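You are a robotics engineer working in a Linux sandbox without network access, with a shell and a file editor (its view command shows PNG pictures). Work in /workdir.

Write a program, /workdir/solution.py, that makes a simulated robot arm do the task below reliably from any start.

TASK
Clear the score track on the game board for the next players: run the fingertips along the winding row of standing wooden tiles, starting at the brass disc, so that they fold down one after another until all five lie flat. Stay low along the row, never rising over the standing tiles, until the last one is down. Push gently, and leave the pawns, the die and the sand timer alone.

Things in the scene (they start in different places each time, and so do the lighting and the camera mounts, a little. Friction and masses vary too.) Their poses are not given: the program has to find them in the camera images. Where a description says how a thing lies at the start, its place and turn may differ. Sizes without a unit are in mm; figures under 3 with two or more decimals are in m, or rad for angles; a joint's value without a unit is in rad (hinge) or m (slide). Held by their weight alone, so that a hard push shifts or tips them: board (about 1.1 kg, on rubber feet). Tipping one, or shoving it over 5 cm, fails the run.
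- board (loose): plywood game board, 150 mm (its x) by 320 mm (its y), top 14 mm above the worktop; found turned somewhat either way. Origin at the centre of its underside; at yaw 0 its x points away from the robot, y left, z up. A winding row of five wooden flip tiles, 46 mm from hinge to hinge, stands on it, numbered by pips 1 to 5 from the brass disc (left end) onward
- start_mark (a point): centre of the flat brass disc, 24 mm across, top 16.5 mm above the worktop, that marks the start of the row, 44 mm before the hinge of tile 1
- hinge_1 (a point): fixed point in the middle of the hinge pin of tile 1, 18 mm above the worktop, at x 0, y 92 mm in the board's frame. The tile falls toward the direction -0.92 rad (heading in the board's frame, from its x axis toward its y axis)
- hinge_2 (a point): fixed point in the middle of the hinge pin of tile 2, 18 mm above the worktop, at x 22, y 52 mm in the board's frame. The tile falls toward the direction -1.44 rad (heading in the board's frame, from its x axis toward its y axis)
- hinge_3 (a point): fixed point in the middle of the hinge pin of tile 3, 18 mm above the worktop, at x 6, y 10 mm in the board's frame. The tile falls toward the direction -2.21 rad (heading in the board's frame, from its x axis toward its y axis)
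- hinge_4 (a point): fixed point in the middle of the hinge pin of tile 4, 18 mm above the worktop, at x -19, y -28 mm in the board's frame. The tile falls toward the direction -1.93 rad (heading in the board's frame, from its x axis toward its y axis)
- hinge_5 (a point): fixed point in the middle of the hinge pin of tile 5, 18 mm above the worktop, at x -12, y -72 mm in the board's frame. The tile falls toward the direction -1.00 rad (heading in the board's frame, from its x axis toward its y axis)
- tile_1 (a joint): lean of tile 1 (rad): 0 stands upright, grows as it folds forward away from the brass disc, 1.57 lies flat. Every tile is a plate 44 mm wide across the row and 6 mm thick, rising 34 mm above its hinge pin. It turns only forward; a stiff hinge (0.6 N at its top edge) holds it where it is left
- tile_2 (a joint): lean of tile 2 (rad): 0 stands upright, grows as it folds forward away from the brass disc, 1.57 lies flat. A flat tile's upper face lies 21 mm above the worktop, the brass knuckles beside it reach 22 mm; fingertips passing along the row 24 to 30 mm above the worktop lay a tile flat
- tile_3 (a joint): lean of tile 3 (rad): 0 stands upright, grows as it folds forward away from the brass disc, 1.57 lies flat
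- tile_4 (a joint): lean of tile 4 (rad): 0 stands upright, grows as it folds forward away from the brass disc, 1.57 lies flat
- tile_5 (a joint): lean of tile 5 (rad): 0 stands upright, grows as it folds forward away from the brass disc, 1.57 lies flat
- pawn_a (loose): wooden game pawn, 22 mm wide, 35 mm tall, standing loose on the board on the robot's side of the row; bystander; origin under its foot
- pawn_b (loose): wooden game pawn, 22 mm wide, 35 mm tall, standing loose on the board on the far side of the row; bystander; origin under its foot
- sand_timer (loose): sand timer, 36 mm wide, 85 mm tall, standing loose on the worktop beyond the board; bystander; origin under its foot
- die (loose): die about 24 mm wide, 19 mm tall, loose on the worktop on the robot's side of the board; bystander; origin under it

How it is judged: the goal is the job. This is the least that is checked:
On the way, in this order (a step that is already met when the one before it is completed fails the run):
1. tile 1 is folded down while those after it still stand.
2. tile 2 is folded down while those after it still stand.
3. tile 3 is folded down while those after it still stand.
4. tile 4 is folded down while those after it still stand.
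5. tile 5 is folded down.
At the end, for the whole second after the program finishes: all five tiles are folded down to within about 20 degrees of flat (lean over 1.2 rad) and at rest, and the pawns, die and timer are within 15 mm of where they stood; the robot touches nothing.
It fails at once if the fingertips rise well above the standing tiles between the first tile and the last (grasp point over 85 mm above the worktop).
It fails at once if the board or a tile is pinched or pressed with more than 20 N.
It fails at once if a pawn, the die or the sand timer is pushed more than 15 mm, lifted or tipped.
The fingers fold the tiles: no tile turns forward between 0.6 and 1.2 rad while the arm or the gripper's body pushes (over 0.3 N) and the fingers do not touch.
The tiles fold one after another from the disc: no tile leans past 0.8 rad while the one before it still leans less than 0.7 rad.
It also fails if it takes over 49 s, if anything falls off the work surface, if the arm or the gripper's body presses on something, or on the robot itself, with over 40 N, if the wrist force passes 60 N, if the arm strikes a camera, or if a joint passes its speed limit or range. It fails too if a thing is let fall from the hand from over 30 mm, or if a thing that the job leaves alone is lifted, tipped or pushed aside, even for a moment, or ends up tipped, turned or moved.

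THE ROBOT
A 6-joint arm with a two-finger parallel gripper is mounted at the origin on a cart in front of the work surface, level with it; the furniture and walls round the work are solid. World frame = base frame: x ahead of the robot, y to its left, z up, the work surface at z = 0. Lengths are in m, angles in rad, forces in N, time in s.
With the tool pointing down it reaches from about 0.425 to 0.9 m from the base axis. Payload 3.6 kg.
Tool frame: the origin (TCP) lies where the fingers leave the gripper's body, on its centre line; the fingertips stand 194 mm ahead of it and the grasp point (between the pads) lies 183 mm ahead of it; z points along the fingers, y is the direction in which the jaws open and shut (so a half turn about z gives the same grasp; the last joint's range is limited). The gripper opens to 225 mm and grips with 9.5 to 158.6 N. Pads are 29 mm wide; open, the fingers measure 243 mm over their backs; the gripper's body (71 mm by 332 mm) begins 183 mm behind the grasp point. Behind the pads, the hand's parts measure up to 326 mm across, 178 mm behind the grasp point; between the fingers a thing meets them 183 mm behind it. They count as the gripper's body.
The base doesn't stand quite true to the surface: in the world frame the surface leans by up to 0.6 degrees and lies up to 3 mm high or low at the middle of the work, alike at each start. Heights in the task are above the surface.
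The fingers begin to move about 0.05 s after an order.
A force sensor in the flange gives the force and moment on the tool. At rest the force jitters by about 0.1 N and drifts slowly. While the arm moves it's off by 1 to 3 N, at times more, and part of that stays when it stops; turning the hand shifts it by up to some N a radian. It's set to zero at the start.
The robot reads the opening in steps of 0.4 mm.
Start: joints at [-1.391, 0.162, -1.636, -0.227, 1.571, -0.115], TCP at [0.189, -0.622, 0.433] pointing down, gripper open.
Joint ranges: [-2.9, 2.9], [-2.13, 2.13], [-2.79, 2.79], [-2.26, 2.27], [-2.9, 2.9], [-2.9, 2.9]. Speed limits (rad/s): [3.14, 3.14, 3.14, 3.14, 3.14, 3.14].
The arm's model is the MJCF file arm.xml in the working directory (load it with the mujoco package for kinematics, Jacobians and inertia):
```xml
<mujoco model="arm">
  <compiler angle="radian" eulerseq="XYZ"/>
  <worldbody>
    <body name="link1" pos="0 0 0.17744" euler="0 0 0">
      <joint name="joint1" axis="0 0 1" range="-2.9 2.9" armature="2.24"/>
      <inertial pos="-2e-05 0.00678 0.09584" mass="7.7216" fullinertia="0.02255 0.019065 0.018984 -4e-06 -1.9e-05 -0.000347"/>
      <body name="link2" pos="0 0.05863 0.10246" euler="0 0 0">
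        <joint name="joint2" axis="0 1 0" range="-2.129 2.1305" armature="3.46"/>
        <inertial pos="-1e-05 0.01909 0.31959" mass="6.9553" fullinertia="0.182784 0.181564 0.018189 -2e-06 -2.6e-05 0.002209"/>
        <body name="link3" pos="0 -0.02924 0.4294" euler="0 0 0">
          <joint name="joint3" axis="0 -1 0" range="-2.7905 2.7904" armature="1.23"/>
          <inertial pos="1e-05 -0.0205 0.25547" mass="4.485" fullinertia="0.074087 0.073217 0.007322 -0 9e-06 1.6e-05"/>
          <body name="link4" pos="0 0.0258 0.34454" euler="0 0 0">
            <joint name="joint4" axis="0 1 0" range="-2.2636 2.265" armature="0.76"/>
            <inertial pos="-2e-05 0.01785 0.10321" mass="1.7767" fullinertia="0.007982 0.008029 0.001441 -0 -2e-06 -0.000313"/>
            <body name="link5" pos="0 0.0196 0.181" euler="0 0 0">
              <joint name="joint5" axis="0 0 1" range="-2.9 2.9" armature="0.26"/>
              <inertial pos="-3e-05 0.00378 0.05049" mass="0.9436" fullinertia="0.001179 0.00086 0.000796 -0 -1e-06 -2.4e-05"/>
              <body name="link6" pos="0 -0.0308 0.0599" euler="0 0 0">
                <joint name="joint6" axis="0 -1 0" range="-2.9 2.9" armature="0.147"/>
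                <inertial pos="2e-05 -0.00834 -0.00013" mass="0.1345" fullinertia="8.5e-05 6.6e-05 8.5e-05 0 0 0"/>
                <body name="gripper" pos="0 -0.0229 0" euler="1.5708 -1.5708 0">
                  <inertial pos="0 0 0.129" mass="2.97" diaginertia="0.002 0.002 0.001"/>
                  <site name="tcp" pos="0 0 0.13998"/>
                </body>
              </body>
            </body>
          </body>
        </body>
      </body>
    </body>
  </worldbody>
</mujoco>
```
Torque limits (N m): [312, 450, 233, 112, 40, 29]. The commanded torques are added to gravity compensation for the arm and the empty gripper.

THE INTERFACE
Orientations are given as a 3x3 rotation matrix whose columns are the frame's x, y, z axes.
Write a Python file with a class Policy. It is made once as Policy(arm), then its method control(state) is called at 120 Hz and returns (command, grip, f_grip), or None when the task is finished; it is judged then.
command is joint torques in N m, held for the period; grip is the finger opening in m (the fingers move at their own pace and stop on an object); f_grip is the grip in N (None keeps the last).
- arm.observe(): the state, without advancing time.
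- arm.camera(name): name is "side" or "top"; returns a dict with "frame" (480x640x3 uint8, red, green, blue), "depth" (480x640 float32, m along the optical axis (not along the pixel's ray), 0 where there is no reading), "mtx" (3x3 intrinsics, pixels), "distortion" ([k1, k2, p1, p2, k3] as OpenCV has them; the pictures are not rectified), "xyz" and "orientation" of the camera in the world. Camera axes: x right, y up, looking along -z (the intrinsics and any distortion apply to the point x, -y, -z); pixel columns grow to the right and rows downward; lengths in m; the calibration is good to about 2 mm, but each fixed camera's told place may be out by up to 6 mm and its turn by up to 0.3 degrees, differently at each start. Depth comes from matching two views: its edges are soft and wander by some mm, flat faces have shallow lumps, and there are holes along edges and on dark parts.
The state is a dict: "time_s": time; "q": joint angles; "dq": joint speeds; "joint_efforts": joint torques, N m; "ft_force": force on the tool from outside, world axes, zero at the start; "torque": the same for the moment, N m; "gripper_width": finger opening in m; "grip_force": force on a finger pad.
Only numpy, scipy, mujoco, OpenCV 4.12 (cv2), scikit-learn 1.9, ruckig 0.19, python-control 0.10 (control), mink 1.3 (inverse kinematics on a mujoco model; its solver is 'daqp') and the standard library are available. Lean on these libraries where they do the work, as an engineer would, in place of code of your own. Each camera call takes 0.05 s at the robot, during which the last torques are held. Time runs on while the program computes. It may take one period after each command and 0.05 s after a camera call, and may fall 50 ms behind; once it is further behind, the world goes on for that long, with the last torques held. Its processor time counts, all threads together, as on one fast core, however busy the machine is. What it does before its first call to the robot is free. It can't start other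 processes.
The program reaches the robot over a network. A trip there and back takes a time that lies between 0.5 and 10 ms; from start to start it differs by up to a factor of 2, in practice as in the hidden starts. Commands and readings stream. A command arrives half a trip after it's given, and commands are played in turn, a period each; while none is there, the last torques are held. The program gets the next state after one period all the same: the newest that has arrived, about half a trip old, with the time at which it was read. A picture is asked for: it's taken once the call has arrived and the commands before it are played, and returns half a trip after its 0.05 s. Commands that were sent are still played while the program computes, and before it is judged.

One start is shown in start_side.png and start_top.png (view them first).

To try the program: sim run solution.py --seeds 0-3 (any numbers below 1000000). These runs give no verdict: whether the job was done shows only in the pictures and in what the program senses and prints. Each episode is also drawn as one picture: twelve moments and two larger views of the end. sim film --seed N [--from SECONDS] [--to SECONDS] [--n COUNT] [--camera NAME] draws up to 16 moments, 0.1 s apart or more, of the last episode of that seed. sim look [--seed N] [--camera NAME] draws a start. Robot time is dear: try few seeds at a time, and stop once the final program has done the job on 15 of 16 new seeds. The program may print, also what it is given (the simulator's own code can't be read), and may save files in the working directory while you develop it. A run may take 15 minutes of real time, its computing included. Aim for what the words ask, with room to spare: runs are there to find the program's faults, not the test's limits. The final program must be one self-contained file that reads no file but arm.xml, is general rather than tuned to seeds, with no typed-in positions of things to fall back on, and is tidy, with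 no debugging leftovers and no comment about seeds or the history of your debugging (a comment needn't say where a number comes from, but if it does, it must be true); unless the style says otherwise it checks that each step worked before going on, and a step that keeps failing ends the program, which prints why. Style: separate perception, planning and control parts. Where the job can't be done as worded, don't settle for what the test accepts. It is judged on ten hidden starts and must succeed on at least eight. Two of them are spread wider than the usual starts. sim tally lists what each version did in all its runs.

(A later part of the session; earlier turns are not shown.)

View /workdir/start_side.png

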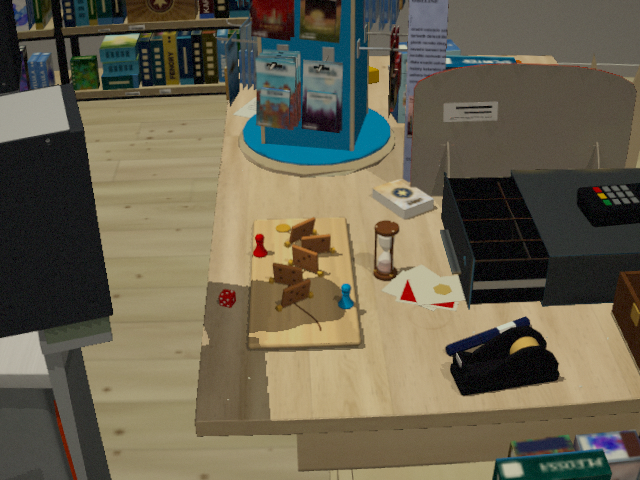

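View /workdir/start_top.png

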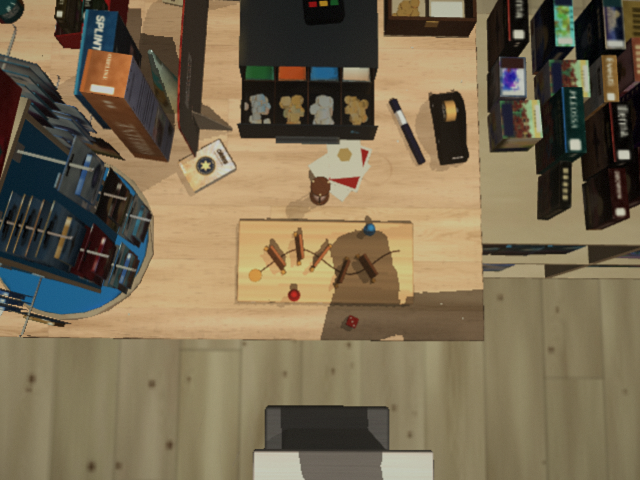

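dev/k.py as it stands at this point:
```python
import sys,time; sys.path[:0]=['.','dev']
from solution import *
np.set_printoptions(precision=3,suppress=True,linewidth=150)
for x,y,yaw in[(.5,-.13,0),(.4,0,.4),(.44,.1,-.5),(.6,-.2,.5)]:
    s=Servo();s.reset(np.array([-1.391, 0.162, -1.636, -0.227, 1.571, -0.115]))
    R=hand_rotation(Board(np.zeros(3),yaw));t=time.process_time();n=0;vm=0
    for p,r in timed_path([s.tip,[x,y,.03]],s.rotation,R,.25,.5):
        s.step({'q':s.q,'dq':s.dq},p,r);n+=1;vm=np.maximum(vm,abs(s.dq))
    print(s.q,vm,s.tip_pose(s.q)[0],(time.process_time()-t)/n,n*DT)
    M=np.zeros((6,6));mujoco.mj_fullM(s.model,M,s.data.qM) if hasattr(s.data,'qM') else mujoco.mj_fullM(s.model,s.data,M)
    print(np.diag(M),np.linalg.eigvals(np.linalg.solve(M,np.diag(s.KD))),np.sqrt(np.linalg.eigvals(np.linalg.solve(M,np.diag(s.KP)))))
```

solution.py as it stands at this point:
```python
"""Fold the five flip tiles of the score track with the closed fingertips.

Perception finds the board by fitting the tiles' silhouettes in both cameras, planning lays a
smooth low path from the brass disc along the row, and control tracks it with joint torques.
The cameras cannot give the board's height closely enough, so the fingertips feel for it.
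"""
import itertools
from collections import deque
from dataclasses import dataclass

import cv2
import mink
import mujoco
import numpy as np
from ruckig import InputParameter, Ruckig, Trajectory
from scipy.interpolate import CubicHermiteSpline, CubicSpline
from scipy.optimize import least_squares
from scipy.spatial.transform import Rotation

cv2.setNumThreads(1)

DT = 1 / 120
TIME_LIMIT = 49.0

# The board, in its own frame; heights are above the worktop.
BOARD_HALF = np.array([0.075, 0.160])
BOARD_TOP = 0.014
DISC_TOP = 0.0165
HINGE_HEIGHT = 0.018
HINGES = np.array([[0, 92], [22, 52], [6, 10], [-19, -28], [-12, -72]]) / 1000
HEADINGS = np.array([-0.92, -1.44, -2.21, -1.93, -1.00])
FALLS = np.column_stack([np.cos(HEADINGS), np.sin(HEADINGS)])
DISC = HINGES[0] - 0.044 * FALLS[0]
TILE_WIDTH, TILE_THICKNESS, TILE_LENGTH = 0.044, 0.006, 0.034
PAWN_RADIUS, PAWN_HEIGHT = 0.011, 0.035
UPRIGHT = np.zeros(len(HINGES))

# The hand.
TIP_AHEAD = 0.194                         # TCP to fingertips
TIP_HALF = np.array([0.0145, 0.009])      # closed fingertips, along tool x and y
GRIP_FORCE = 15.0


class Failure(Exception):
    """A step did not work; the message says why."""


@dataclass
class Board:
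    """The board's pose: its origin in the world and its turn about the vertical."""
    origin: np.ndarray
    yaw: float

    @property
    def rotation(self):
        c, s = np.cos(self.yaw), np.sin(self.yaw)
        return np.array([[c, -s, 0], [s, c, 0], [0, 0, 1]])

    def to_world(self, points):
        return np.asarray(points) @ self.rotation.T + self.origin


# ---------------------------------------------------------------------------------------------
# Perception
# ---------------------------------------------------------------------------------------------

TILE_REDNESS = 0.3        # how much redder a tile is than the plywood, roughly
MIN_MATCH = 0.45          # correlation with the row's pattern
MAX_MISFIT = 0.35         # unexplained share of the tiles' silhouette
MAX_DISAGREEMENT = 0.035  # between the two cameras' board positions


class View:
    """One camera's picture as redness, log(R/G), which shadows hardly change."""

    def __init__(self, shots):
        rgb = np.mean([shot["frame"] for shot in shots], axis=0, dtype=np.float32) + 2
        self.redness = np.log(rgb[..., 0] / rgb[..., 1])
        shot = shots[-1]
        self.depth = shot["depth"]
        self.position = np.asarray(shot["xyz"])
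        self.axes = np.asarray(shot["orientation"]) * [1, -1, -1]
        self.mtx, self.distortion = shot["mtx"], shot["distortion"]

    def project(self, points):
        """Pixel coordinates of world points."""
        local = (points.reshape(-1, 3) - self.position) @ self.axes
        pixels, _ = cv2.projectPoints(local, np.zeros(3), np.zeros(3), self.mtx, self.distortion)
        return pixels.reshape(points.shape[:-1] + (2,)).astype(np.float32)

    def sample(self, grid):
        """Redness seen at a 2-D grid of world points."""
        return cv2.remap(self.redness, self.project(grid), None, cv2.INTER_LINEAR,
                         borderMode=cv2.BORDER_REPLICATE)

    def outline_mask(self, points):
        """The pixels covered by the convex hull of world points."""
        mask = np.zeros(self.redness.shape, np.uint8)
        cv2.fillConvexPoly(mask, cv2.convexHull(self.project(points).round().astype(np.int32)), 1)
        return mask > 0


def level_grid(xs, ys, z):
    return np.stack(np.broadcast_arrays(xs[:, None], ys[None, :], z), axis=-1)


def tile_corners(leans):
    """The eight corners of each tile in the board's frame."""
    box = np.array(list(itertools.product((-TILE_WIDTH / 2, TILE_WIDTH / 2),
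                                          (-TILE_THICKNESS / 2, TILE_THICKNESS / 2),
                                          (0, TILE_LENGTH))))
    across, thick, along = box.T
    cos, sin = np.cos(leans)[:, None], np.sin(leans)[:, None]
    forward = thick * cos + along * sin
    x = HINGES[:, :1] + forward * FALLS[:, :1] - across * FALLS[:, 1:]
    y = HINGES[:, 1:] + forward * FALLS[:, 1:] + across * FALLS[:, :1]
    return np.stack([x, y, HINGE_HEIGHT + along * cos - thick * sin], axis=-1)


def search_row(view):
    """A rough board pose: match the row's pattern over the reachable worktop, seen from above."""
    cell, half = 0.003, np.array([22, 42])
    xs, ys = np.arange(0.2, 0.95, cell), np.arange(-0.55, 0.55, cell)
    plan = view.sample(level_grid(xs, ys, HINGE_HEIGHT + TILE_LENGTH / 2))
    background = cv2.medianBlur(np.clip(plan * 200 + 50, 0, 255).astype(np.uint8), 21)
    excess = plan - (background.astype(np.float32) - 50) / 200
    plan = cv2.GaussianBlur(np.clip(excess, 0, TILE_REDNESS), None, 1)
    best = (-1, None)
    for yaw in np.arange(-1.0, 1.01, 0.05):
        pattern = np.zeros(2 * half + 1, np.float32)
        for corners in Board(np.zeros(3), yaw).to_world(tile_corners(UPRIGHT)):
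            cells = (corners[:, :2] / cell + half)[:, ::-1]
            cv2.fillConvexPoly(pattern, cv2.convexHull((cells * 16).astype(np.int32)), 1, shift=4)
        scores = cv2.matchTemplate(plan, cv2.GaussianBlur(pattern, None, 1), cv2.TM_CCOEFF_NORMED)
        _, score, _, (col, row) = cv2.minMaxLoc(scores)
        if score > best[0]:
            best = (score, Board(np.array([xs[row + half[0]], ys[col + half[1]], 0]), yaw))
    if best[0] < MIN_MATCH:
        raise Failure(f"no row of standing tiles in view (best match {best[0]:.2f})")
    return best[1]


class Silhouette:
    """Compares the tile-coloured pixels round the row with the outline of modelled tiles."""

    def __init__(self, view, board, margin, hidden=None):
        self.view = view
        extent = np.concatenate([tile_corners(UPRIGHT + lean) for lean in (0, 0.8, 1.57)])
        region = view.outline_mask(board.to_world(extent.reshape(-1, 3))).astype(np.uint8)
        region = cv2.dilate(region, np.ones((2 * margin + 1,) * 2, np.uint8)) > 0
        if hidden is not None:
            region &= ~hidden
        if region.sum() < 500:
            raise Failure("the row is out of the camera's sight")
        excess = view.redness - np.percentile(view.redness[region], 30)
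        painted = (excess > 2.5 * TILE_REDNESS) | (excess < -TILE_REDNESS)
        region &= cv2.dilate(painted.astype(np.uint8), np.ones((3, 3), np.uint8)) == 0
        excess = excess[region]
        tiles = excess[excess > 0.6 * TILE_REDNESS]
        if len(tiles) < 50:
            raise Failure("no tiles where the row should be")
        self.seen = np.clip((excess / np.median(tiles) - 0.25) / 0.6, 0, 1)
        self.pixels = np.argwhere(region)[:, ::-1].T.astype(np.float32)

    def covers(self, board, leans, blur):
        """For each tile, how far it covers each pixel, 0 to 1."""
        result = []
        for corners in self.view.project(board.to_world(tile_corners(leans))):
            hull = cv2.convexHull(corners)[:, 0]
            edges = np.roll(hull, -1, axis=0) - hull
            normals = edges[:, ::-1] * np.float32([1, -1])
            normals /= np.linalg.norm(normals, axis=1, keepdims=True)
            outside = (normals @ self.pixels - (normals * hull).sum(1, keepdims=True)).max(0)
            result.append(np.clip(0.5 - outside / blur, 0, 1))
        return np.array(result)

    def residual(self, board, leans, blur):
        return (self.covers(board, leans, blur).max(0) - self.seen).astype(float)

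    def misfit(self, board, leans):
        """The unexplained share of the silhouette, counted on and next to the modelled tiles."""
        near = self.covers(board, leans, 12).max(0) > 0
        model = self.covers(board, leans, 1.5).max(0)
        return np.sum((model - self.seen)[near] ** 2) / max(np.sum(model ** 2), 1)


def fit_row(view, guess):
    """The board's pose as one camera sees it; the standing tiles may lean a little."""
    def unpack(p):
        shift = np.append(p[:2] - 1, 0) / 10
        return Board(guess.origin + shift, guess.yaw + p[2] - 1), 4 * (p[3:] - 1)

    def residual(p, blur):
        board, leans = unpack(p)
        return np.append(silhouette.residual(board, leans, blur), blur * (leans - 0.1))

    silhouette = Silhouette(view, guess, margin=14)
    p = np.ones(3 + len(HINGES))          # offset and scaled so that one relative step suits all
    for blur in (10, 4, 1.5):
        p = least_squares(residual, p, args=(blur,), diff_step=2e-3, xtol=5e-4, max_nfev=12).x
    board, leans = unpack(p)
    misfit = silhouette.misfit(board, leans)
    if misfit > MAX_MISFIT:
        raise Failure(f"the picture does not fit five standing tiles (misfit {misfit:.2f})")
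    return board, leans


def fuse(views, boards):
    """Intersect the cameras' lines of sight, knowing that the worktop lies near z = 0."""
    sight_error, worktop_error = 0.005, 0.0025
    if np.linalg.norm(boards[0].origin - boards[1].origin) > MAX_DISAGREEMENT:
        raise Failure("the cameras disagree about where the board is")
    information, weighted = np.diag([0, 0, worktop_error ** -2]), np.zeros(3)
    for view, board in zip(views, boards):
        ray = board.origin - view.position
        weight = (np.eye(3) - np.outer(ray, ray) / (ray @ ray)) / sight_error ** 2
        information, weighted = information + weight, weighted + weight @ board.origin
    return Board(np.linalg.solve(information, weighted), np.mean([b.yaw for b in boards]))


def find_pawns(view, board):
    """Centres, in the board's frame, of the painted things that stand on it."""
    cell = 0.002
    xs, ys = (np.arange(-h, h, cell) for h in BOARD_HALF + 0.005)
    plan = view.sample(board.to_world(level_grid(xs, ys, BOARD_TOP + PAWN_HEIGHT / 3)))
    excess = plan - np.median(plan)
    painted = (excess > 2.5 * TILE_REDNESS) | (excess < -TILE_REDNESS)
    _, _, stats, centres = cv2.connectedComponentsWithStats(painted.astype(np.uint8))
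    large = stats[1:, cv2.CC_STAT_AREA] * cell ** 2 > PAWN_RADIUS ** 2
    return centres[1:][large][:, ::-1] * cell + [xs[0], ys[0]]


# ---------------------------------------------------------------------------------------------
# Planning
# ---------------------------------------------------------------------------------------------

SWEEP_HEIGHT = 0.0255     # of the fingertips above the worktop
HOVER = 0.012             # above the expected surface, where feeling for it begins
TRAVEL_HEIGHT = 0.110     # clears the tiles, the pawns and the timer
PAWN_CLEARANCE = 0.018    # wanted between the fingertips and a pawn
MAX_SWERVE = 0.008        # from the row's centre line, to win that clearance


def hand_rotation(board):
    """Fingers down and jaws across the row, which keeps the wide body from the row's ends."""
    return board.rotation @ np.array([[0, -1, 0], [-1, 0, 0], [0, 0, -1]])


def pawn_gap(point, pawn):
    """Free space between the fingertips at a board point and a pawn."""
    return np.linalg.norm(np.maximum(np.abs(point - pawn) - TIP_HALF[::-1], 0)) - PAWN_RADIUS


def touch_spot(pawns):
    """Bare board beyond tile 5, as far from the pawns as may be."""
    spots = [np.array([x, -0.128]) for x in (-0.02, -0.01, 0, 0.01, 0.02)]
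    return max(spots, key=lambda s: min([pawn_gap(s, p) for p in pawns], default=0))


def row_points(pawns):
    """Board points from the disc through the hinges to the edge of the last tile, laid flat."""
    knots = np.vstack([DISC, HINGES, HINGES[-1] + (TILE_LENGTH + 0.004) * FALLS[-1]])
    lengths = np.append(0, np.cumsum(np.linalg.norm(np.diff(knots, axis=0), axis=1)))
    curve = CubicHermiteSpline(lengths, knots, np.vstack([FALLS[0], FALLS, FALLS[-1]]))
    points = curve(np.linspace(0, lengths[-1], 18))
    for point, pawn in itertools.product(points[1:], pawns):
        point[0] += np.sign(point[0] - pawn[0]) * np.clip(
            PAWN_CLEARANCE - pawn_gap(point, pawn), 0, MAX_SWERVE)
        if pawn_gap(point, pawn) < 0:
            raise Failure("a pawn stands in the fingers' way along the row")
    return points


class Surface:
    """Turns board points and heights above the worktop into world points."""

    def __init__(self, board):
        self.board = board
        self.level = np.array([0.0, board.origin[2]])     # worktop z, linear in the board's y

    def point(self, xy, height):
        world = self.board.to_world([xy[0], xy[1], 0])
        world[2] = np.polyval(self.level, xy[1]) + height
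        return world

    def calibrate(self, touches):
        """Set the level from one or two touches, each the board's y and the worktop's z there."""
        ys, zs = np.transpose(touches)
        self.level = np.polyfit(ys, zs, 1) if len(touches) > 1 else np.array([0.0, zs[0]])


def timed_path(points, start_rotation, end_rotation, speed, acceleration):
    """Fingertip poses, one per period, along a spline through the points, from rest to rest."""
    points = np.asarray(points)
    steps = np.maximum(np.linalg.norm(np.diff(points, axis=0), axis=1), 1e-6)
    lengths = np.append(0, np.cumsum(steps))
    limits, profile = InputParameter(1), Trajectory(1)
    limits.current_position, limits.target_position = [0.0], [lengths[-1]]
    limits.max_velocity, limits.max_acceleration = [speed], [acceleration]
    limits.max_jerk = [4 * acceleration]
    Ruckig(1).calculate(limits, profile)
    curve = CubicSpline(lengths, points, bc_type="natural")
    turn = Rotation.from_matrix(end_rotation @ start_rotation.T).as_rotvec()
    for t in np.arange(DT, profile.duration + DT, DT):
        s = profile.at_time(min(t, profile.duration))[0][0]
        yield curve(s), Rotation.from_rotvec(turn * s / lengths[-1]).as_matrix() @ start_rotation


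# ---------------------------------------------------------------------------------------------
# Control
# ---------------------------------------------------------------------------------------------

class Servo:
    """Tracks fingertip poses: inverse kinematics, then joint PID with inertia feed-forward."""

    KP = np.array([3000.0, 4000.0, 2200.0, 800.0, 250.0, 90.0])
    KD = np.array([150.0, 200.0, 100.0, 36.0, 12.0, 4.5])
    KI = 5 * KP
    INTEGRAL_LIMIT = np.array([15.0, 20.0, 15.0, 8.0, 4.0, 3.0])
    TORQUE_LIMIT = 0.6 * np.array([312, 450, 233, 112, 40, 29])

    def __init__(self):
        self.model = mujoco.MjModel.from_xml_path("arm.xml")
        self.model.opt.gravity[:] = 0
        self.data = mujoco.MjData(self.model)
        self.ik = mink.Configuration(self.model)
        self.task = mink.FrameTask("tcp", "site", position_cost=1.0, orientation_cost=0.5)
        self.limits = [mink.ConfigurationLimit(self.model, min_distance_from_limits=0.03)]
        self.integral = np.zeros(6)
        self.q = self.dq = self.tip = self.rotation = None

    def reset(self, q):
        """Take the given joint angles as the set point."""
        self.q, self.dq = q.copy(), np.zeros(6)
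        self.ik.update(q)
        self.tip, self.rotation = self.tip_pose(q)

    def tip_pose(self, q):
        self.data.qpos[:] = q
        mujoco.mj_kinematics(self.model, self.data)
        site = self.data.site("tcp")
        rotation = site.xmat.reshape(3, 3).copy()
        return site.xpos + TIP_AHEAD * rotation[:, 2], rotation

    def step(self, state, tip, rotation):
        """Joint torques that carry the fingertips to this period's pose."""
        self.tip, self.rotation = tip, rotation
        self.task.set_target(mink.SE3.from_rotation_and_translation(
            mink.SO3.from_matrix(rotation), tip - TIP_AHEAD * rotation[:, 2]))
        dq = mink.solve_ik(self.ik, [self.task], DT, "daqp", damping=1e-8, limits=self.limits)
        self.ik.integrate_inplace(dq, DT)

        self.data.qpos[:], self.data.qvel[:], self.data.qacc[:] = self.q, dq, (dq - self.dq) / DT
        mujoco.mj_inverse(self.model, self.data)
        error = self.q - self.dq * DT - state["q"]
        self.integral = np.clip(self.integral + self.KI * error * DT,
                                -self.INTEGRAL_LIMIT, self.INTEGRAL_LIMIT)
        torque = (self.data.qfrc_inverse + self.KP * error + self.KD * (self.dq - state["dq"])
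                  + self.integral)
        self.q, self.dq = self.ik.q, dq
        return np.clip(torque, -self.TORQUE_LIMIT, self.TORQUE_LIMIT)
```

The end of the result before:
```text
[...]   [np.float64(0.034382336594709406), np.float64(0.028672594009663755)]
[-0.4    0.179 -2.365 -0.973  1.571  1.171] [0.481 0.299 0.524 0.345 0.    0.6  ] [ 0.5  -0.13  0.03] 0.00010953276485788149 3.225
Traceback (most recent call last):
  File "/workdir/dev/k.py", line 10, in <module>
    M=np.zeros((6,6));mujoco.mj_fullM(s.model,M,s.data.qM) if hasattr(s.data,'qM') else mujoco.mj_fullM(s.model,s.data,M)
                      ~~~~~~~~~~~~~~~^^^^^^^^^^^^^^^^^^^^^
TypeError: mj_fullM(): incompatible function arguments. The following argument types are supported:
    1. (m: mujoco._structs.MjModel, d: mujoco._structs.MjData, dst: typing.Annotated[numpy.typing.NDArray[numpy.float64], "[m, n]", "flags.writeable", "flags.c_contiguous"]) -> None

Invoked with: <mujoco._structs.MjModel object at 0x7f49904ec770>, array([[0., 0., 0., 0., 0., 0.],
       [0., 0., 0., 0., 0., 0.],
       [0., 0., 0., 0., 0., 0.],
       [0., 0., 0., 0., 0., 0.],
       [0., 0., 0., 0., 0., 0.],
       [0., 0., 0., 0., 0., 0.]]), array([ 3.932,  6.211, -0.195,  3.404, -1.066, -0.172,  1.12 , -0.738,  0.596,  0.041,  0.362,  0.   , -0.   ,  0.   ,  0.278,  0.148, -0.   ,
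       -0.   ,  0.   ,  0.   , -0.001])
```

```bash
cd /workdir; sed -i "s/mujoco.mj_fullM(s.model,M,s.data.qM) if hasattr(s.data,'qM') else //" dev/k.py; python3 dev/k.py
python3 - <<'E'
s=open('solution.py').read()
s=s.replace('''

# ---------------------------------------------------------------------------------------------
# Planning''','''

def measure_leans(view, board, hidden):
    """Each tile's lean, from a camera that looks along the row at a slant."""
    silhouette = Silhouette(view, board, margin=6, hidden=hidden)
    angles = np.linspace(0, 1.57, 32)
    covers = np.array([silhouette.covers(board, UPRIGHT + a, 1.5) for a in angles])
    tiles = np.arange(len(HINGES))
    chosen = np.full(len(HINGES), len(angles) - 1)
    for tile in np.tile(tiles[::-1], 3):
        others = np.delete(covers[chosen, tiles], tile, axis=0).max(0)
        costs = ((np.maximum(covers[:, tile], others) - silhouette.seen) ** 2).sum(1)
        chosen[tile] = costs.argmin()
    if silhouette.misfit(board, angles[chosen]) > MAX_MISFIT:
        raise Failure("the tiles cannot be made out after the sweep")
    return angles[chosen]


# ---------------------------------------------------------------------------------------------
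# Planning''')
s+='''

TOUCH_FORCE = 2.0
TOUCH_SPEED = 0.005
SWEEP_SPEED = 0.03
SWEEP_FORCE_LIMIT = 12.0
TRAVEL_FORCE_LIMIT = 25.0
FLAT_LEAN = 1.3


class Policy:
    """The job as a sequence of steps; each step is a generator of joint torques."""

    def __init__(self, arm):
        self.arm = arm
        self.servo = Servo()
        self.state = None
        self.forces = deque(maxlen=60)
        self.job = self.run()

    def control(self, state):
        self.state = state
        self.forces.append(state["ft_force"])
        torque = next(self.job, None)
        return None if torque is None else (torque, 0.0, GRIP_FORCE)

    def run(self):
        self.servo.reset(self.state["q"])
        try:
            yield from self.clear_track()
        except Failure as failure:
            print(f"Stopped: {failure}")

    def clear_track(self):
        top, side = (View([self.arm.camera(name) for _ in range(2)]) for name in ("top", "side"))
        from_top, _ = fit_row(top, search_row(top))
        from_side, _ = fit_row(side, from_top)
        board = fuse((top, side), (from_top, from_side))
        pawns = find_pawns(top, from_top)
        row, spot = row_points(pawns), touch_spot(pawns)
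        surface = Surface(board)
        print(from_top, from_side, board, pawns)

        yield np.zeros(6)
        self.servo.reset(self.state["q"])
        yield from self.hold(0.3)
        above = surface.point(spot, TRAVEL_HEIGHT)
        above[2] = max(above[2], self.servo.tip[2])
        yield from self.move([above], 0.25, 0.4, rotation=hand_rotation(board))
        touches = []
        for xy, height in ((spot, BOARD_TOP), (DISC, DISC_TOP)):
            yield from self.move([surface.point(xy, TRAVEL_HEIGHT)], 0.2, 0.4)
            yield from self.move([surface.point(xy, height + HOVER)], 0.1, 0.3)
            z = yield from self.touch()
            touches.append((xy[1], z - height))
            surface.calibrate(touches)
            print(touches)
            yield from self.move([surface.point(xy, TRAVEL_HEIGHT if xy is spot else SWEEP_HEIGHT)], 0.1, 0.3)
        yield from self.hold(0.3)
        yield from self.move([surface.point(p, SWEEP_HEIGHT) for p in row[1:]], SWEEP_SPEED, 0.1, force_limit=SWEEP_FORCE_LIMIT)
        yield from self.move([surface.point(row[-1], 0.045)], 0.1, 0.3)
        yield from self.hold(0.3)
        self.dump('low')
        yield from self.move([surface.point(row[-1], 0.2)], 0.15, 0.3)
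        yield from self.hold(0.3)
        self.dump('high')

    def force(self, count=3):
        return np.mean(list(self.forces)[-count:], axis=0)

    def hold(self, seconds):
        for _ in range(round(seconds / DT)):
            yield self.servo.step(self.state, self.servo.tip, self.servo.rotation)

    def move(self, points, speed, acceleration, rotation=None, force_limit=TRAVEL_FORCE_LIMIT):
        servo = self.servo
        rotation = servo.rotation if rotation is None else rotation
        rest = self.force(12)
        for pose in timed_path([servo.tip, *points], servo.rotation, rotation, speed, acceleration):
            if np.linalg.norm(self.force() - rest) > force_limit:
                raise Failure("the hand met more resistance than expected")
            yield servo.step(self.state, *pose)

    def touch(self):
        """Lower the fingertips until they meet something; returns their height there."""
        servo = self.servo
        yield from self.hold(0.4)
        for pose in timed_path([servo.tip, servo.tip - [0, 0, 2 * HOVER]], servo.rotation,
                               servo.rotation, TOUCH_SPEED, 0.05):
            before = np.median(list(self.forces)[:30], axis=0)
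            if self.force()[2] - before[2] > TOUCH_FORCE:
                return servo.tip_pose(self.state["q"])[0][2]
            yield servo.step(self.state, *pose)
        raise Failure("the fingertips did not meet the board where it should be")
'''
open('solution.py','w').write(s)
E
cat > dev/tail.py <<'E'

import pickle, os
_P=Policy
class Policy(_P):
    def __init__(s,arm):
        s.log=[];s.shots=[]
        class A:
            def camera(_,n):
                c=arm.camera(n);s.shots.append((n,len(s.log),c));return c
            def observe(_): return arm.observe()
        super().__init__(A())
    def dump(s,tag):
        s.arm.camera('side');s.arm.camera('top')
    def control(s,st):
        r=super().control(st)
        v=s.servo
        if r is not None: s.log.append(np.concatenate([[st['time_s']],v.tip,v.tip_pose(st['q'])[0],st['ft_force'],r[0],st['q'],v.q,st['dq'],v.integral,[st['gripper_width']]]))
        else: pickle.dump((np.array(s.log),s.shots),open('/workdir/dev/log_%d.p'%(int(abs(s.shots[0][2]['xyz'][0])*1e6)),'wb'));print('log',int(abs(s.shots[0][2]['xyz'][0])*1e6))
        return r
E
cat solution.py dev/tail.py > dev/run.py; sim run dev/run.py --seeds 0; python3 -c "import matplotlib"
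```

```text
[-0.4    0.179 -2.365 -0.973  1.571  1.171] [0.481 0.299 0.524 0.345 0.    0.6  ] [ 0.5  -0.13  0.03] 0.00010229237726098167 3.225
[3.932 6.211 3.404 1.12  0.362 0.148] [49.921 47.442 19.816 38.634 28.448 30.392] [33.159 31.116 28.145 20.669 24.152 24.655]
[-0.188 -0.078 -2.651 -1.002  1.571  0.983] [0.635 0.391 0.609 0.48  0.    0.597] [ 0.4  -0.    0.03] 9.875228028503592e-05 3.5083333333333333
[3.176 5.482 3.39  1.12  0.362 0.148] [54.054 49.595 21.067 39.727 30.777 30.391] [33.335 32.776 28.398 21.433 25.222 24.654]
[ 0.057  0.046 -2.531 -1.007  1.571  2.128] [0.636 0.477 0.589 0.43  0.    0.887] [0.44 0.1  0.03] 9.829660297239914e-05 3.925
[3.461 5.771 3.388 1.12  0.362 0.148] [51.573 49.271 20.627 39.175 29.913 30.392] [33.183 32.116 28.256 21.159 24.829 24.654]
[-0.44   0.385 -2.042 -0.856  1.571  0.631] [0.416 0.304 0.416 0.276 0.    0.334] [ 0.6  -0.2   0.03] 0.00010076207692307741 3.25
[5.019 7.182 3.45  1.12  0.362 0.148] [50.355 17.971 24.904 42.99  38.085 30.392] [33.34  19.564 22.49  29.73  28.114 24.654]
seed 0: ran (33.25 s, 0.22 s of it while the program computed)
  peaks (forces smoothed over 0.04 s; joint_speed as a share of its limit): {'wrist_N': 7.54, 'joint_speed': 0.19}
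  printed:
    Board(origin=array([0.52205996, 0.03471549, 0.        ]), yaw=np.float64(0.18832337000824895)) Board(origin=array([0.51534229, 0.04112382, 0.        ]), yaw=np.float64(0.20094827438583818)) Board(origin=array([0.51852063, 0.03619698, 0.00059564]), yaw=np.float64(0.19463582219704356)) [[-0.05682051  0.056     ]
     [ 0.057      -0.06231915]]
    [(np.float64(-0.128), np.float64(0.0038096534797744507))]
    [(np.float64(-0.128), np.float64(0.0038096534797744507)), (np.float64(0.1270064712816001), np.float64(0.001614824986542987))]
    log 318489
seed 0 drawn, picture: /workdir/pics/film_5_0.png
1 run
```

View /workdir/pics/film_5_0.png

```bash
cd /workdir; cat > dev/p.py <<'E'
import sys,pickle,numpy as np,cv2,matplotlib;matplotlib.use('Agg');import matplotlib.pyplot as P
L,S=pickle.load(open('dev/log_%s.p'%sys.argv[1],'rb'))
t=L[:,0];f,a=P.subplots(6,figsize=(18,16),sharex=True)
a[0].plot(t,L[:,[3,6]]*1e3);a[0].set_ylim(10,50)
a[1].plot(t,(L[:,4:7]-L[:,1:4])*1e3);a[1].set_ylim(-3,3)
a[2].plot(t,L[:,7:10]);a[3].plot(t,L[:,10:16]);a[4].plot(t,(L[:,16:22]-L[:,22:28])*1e3);a[4].set_ylim(-5,5);a[5].plot(t,L[:,28:34]);a[5].set_ylim(-.15,.15)
for x in a:x.grid()
P.tight_layout();P.savefig('dev/a.png')
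cv2.imwrite('dev/b.png',np.vstack([np.hstack([c['frame'][...,::-1] for n,i,c in S[k:k+2]]) for k in range(4,len(S),2)]))
E
python3 dev/p.py 318489
```

View /workdir/dev/a.png

View /workdir/dev/b.png

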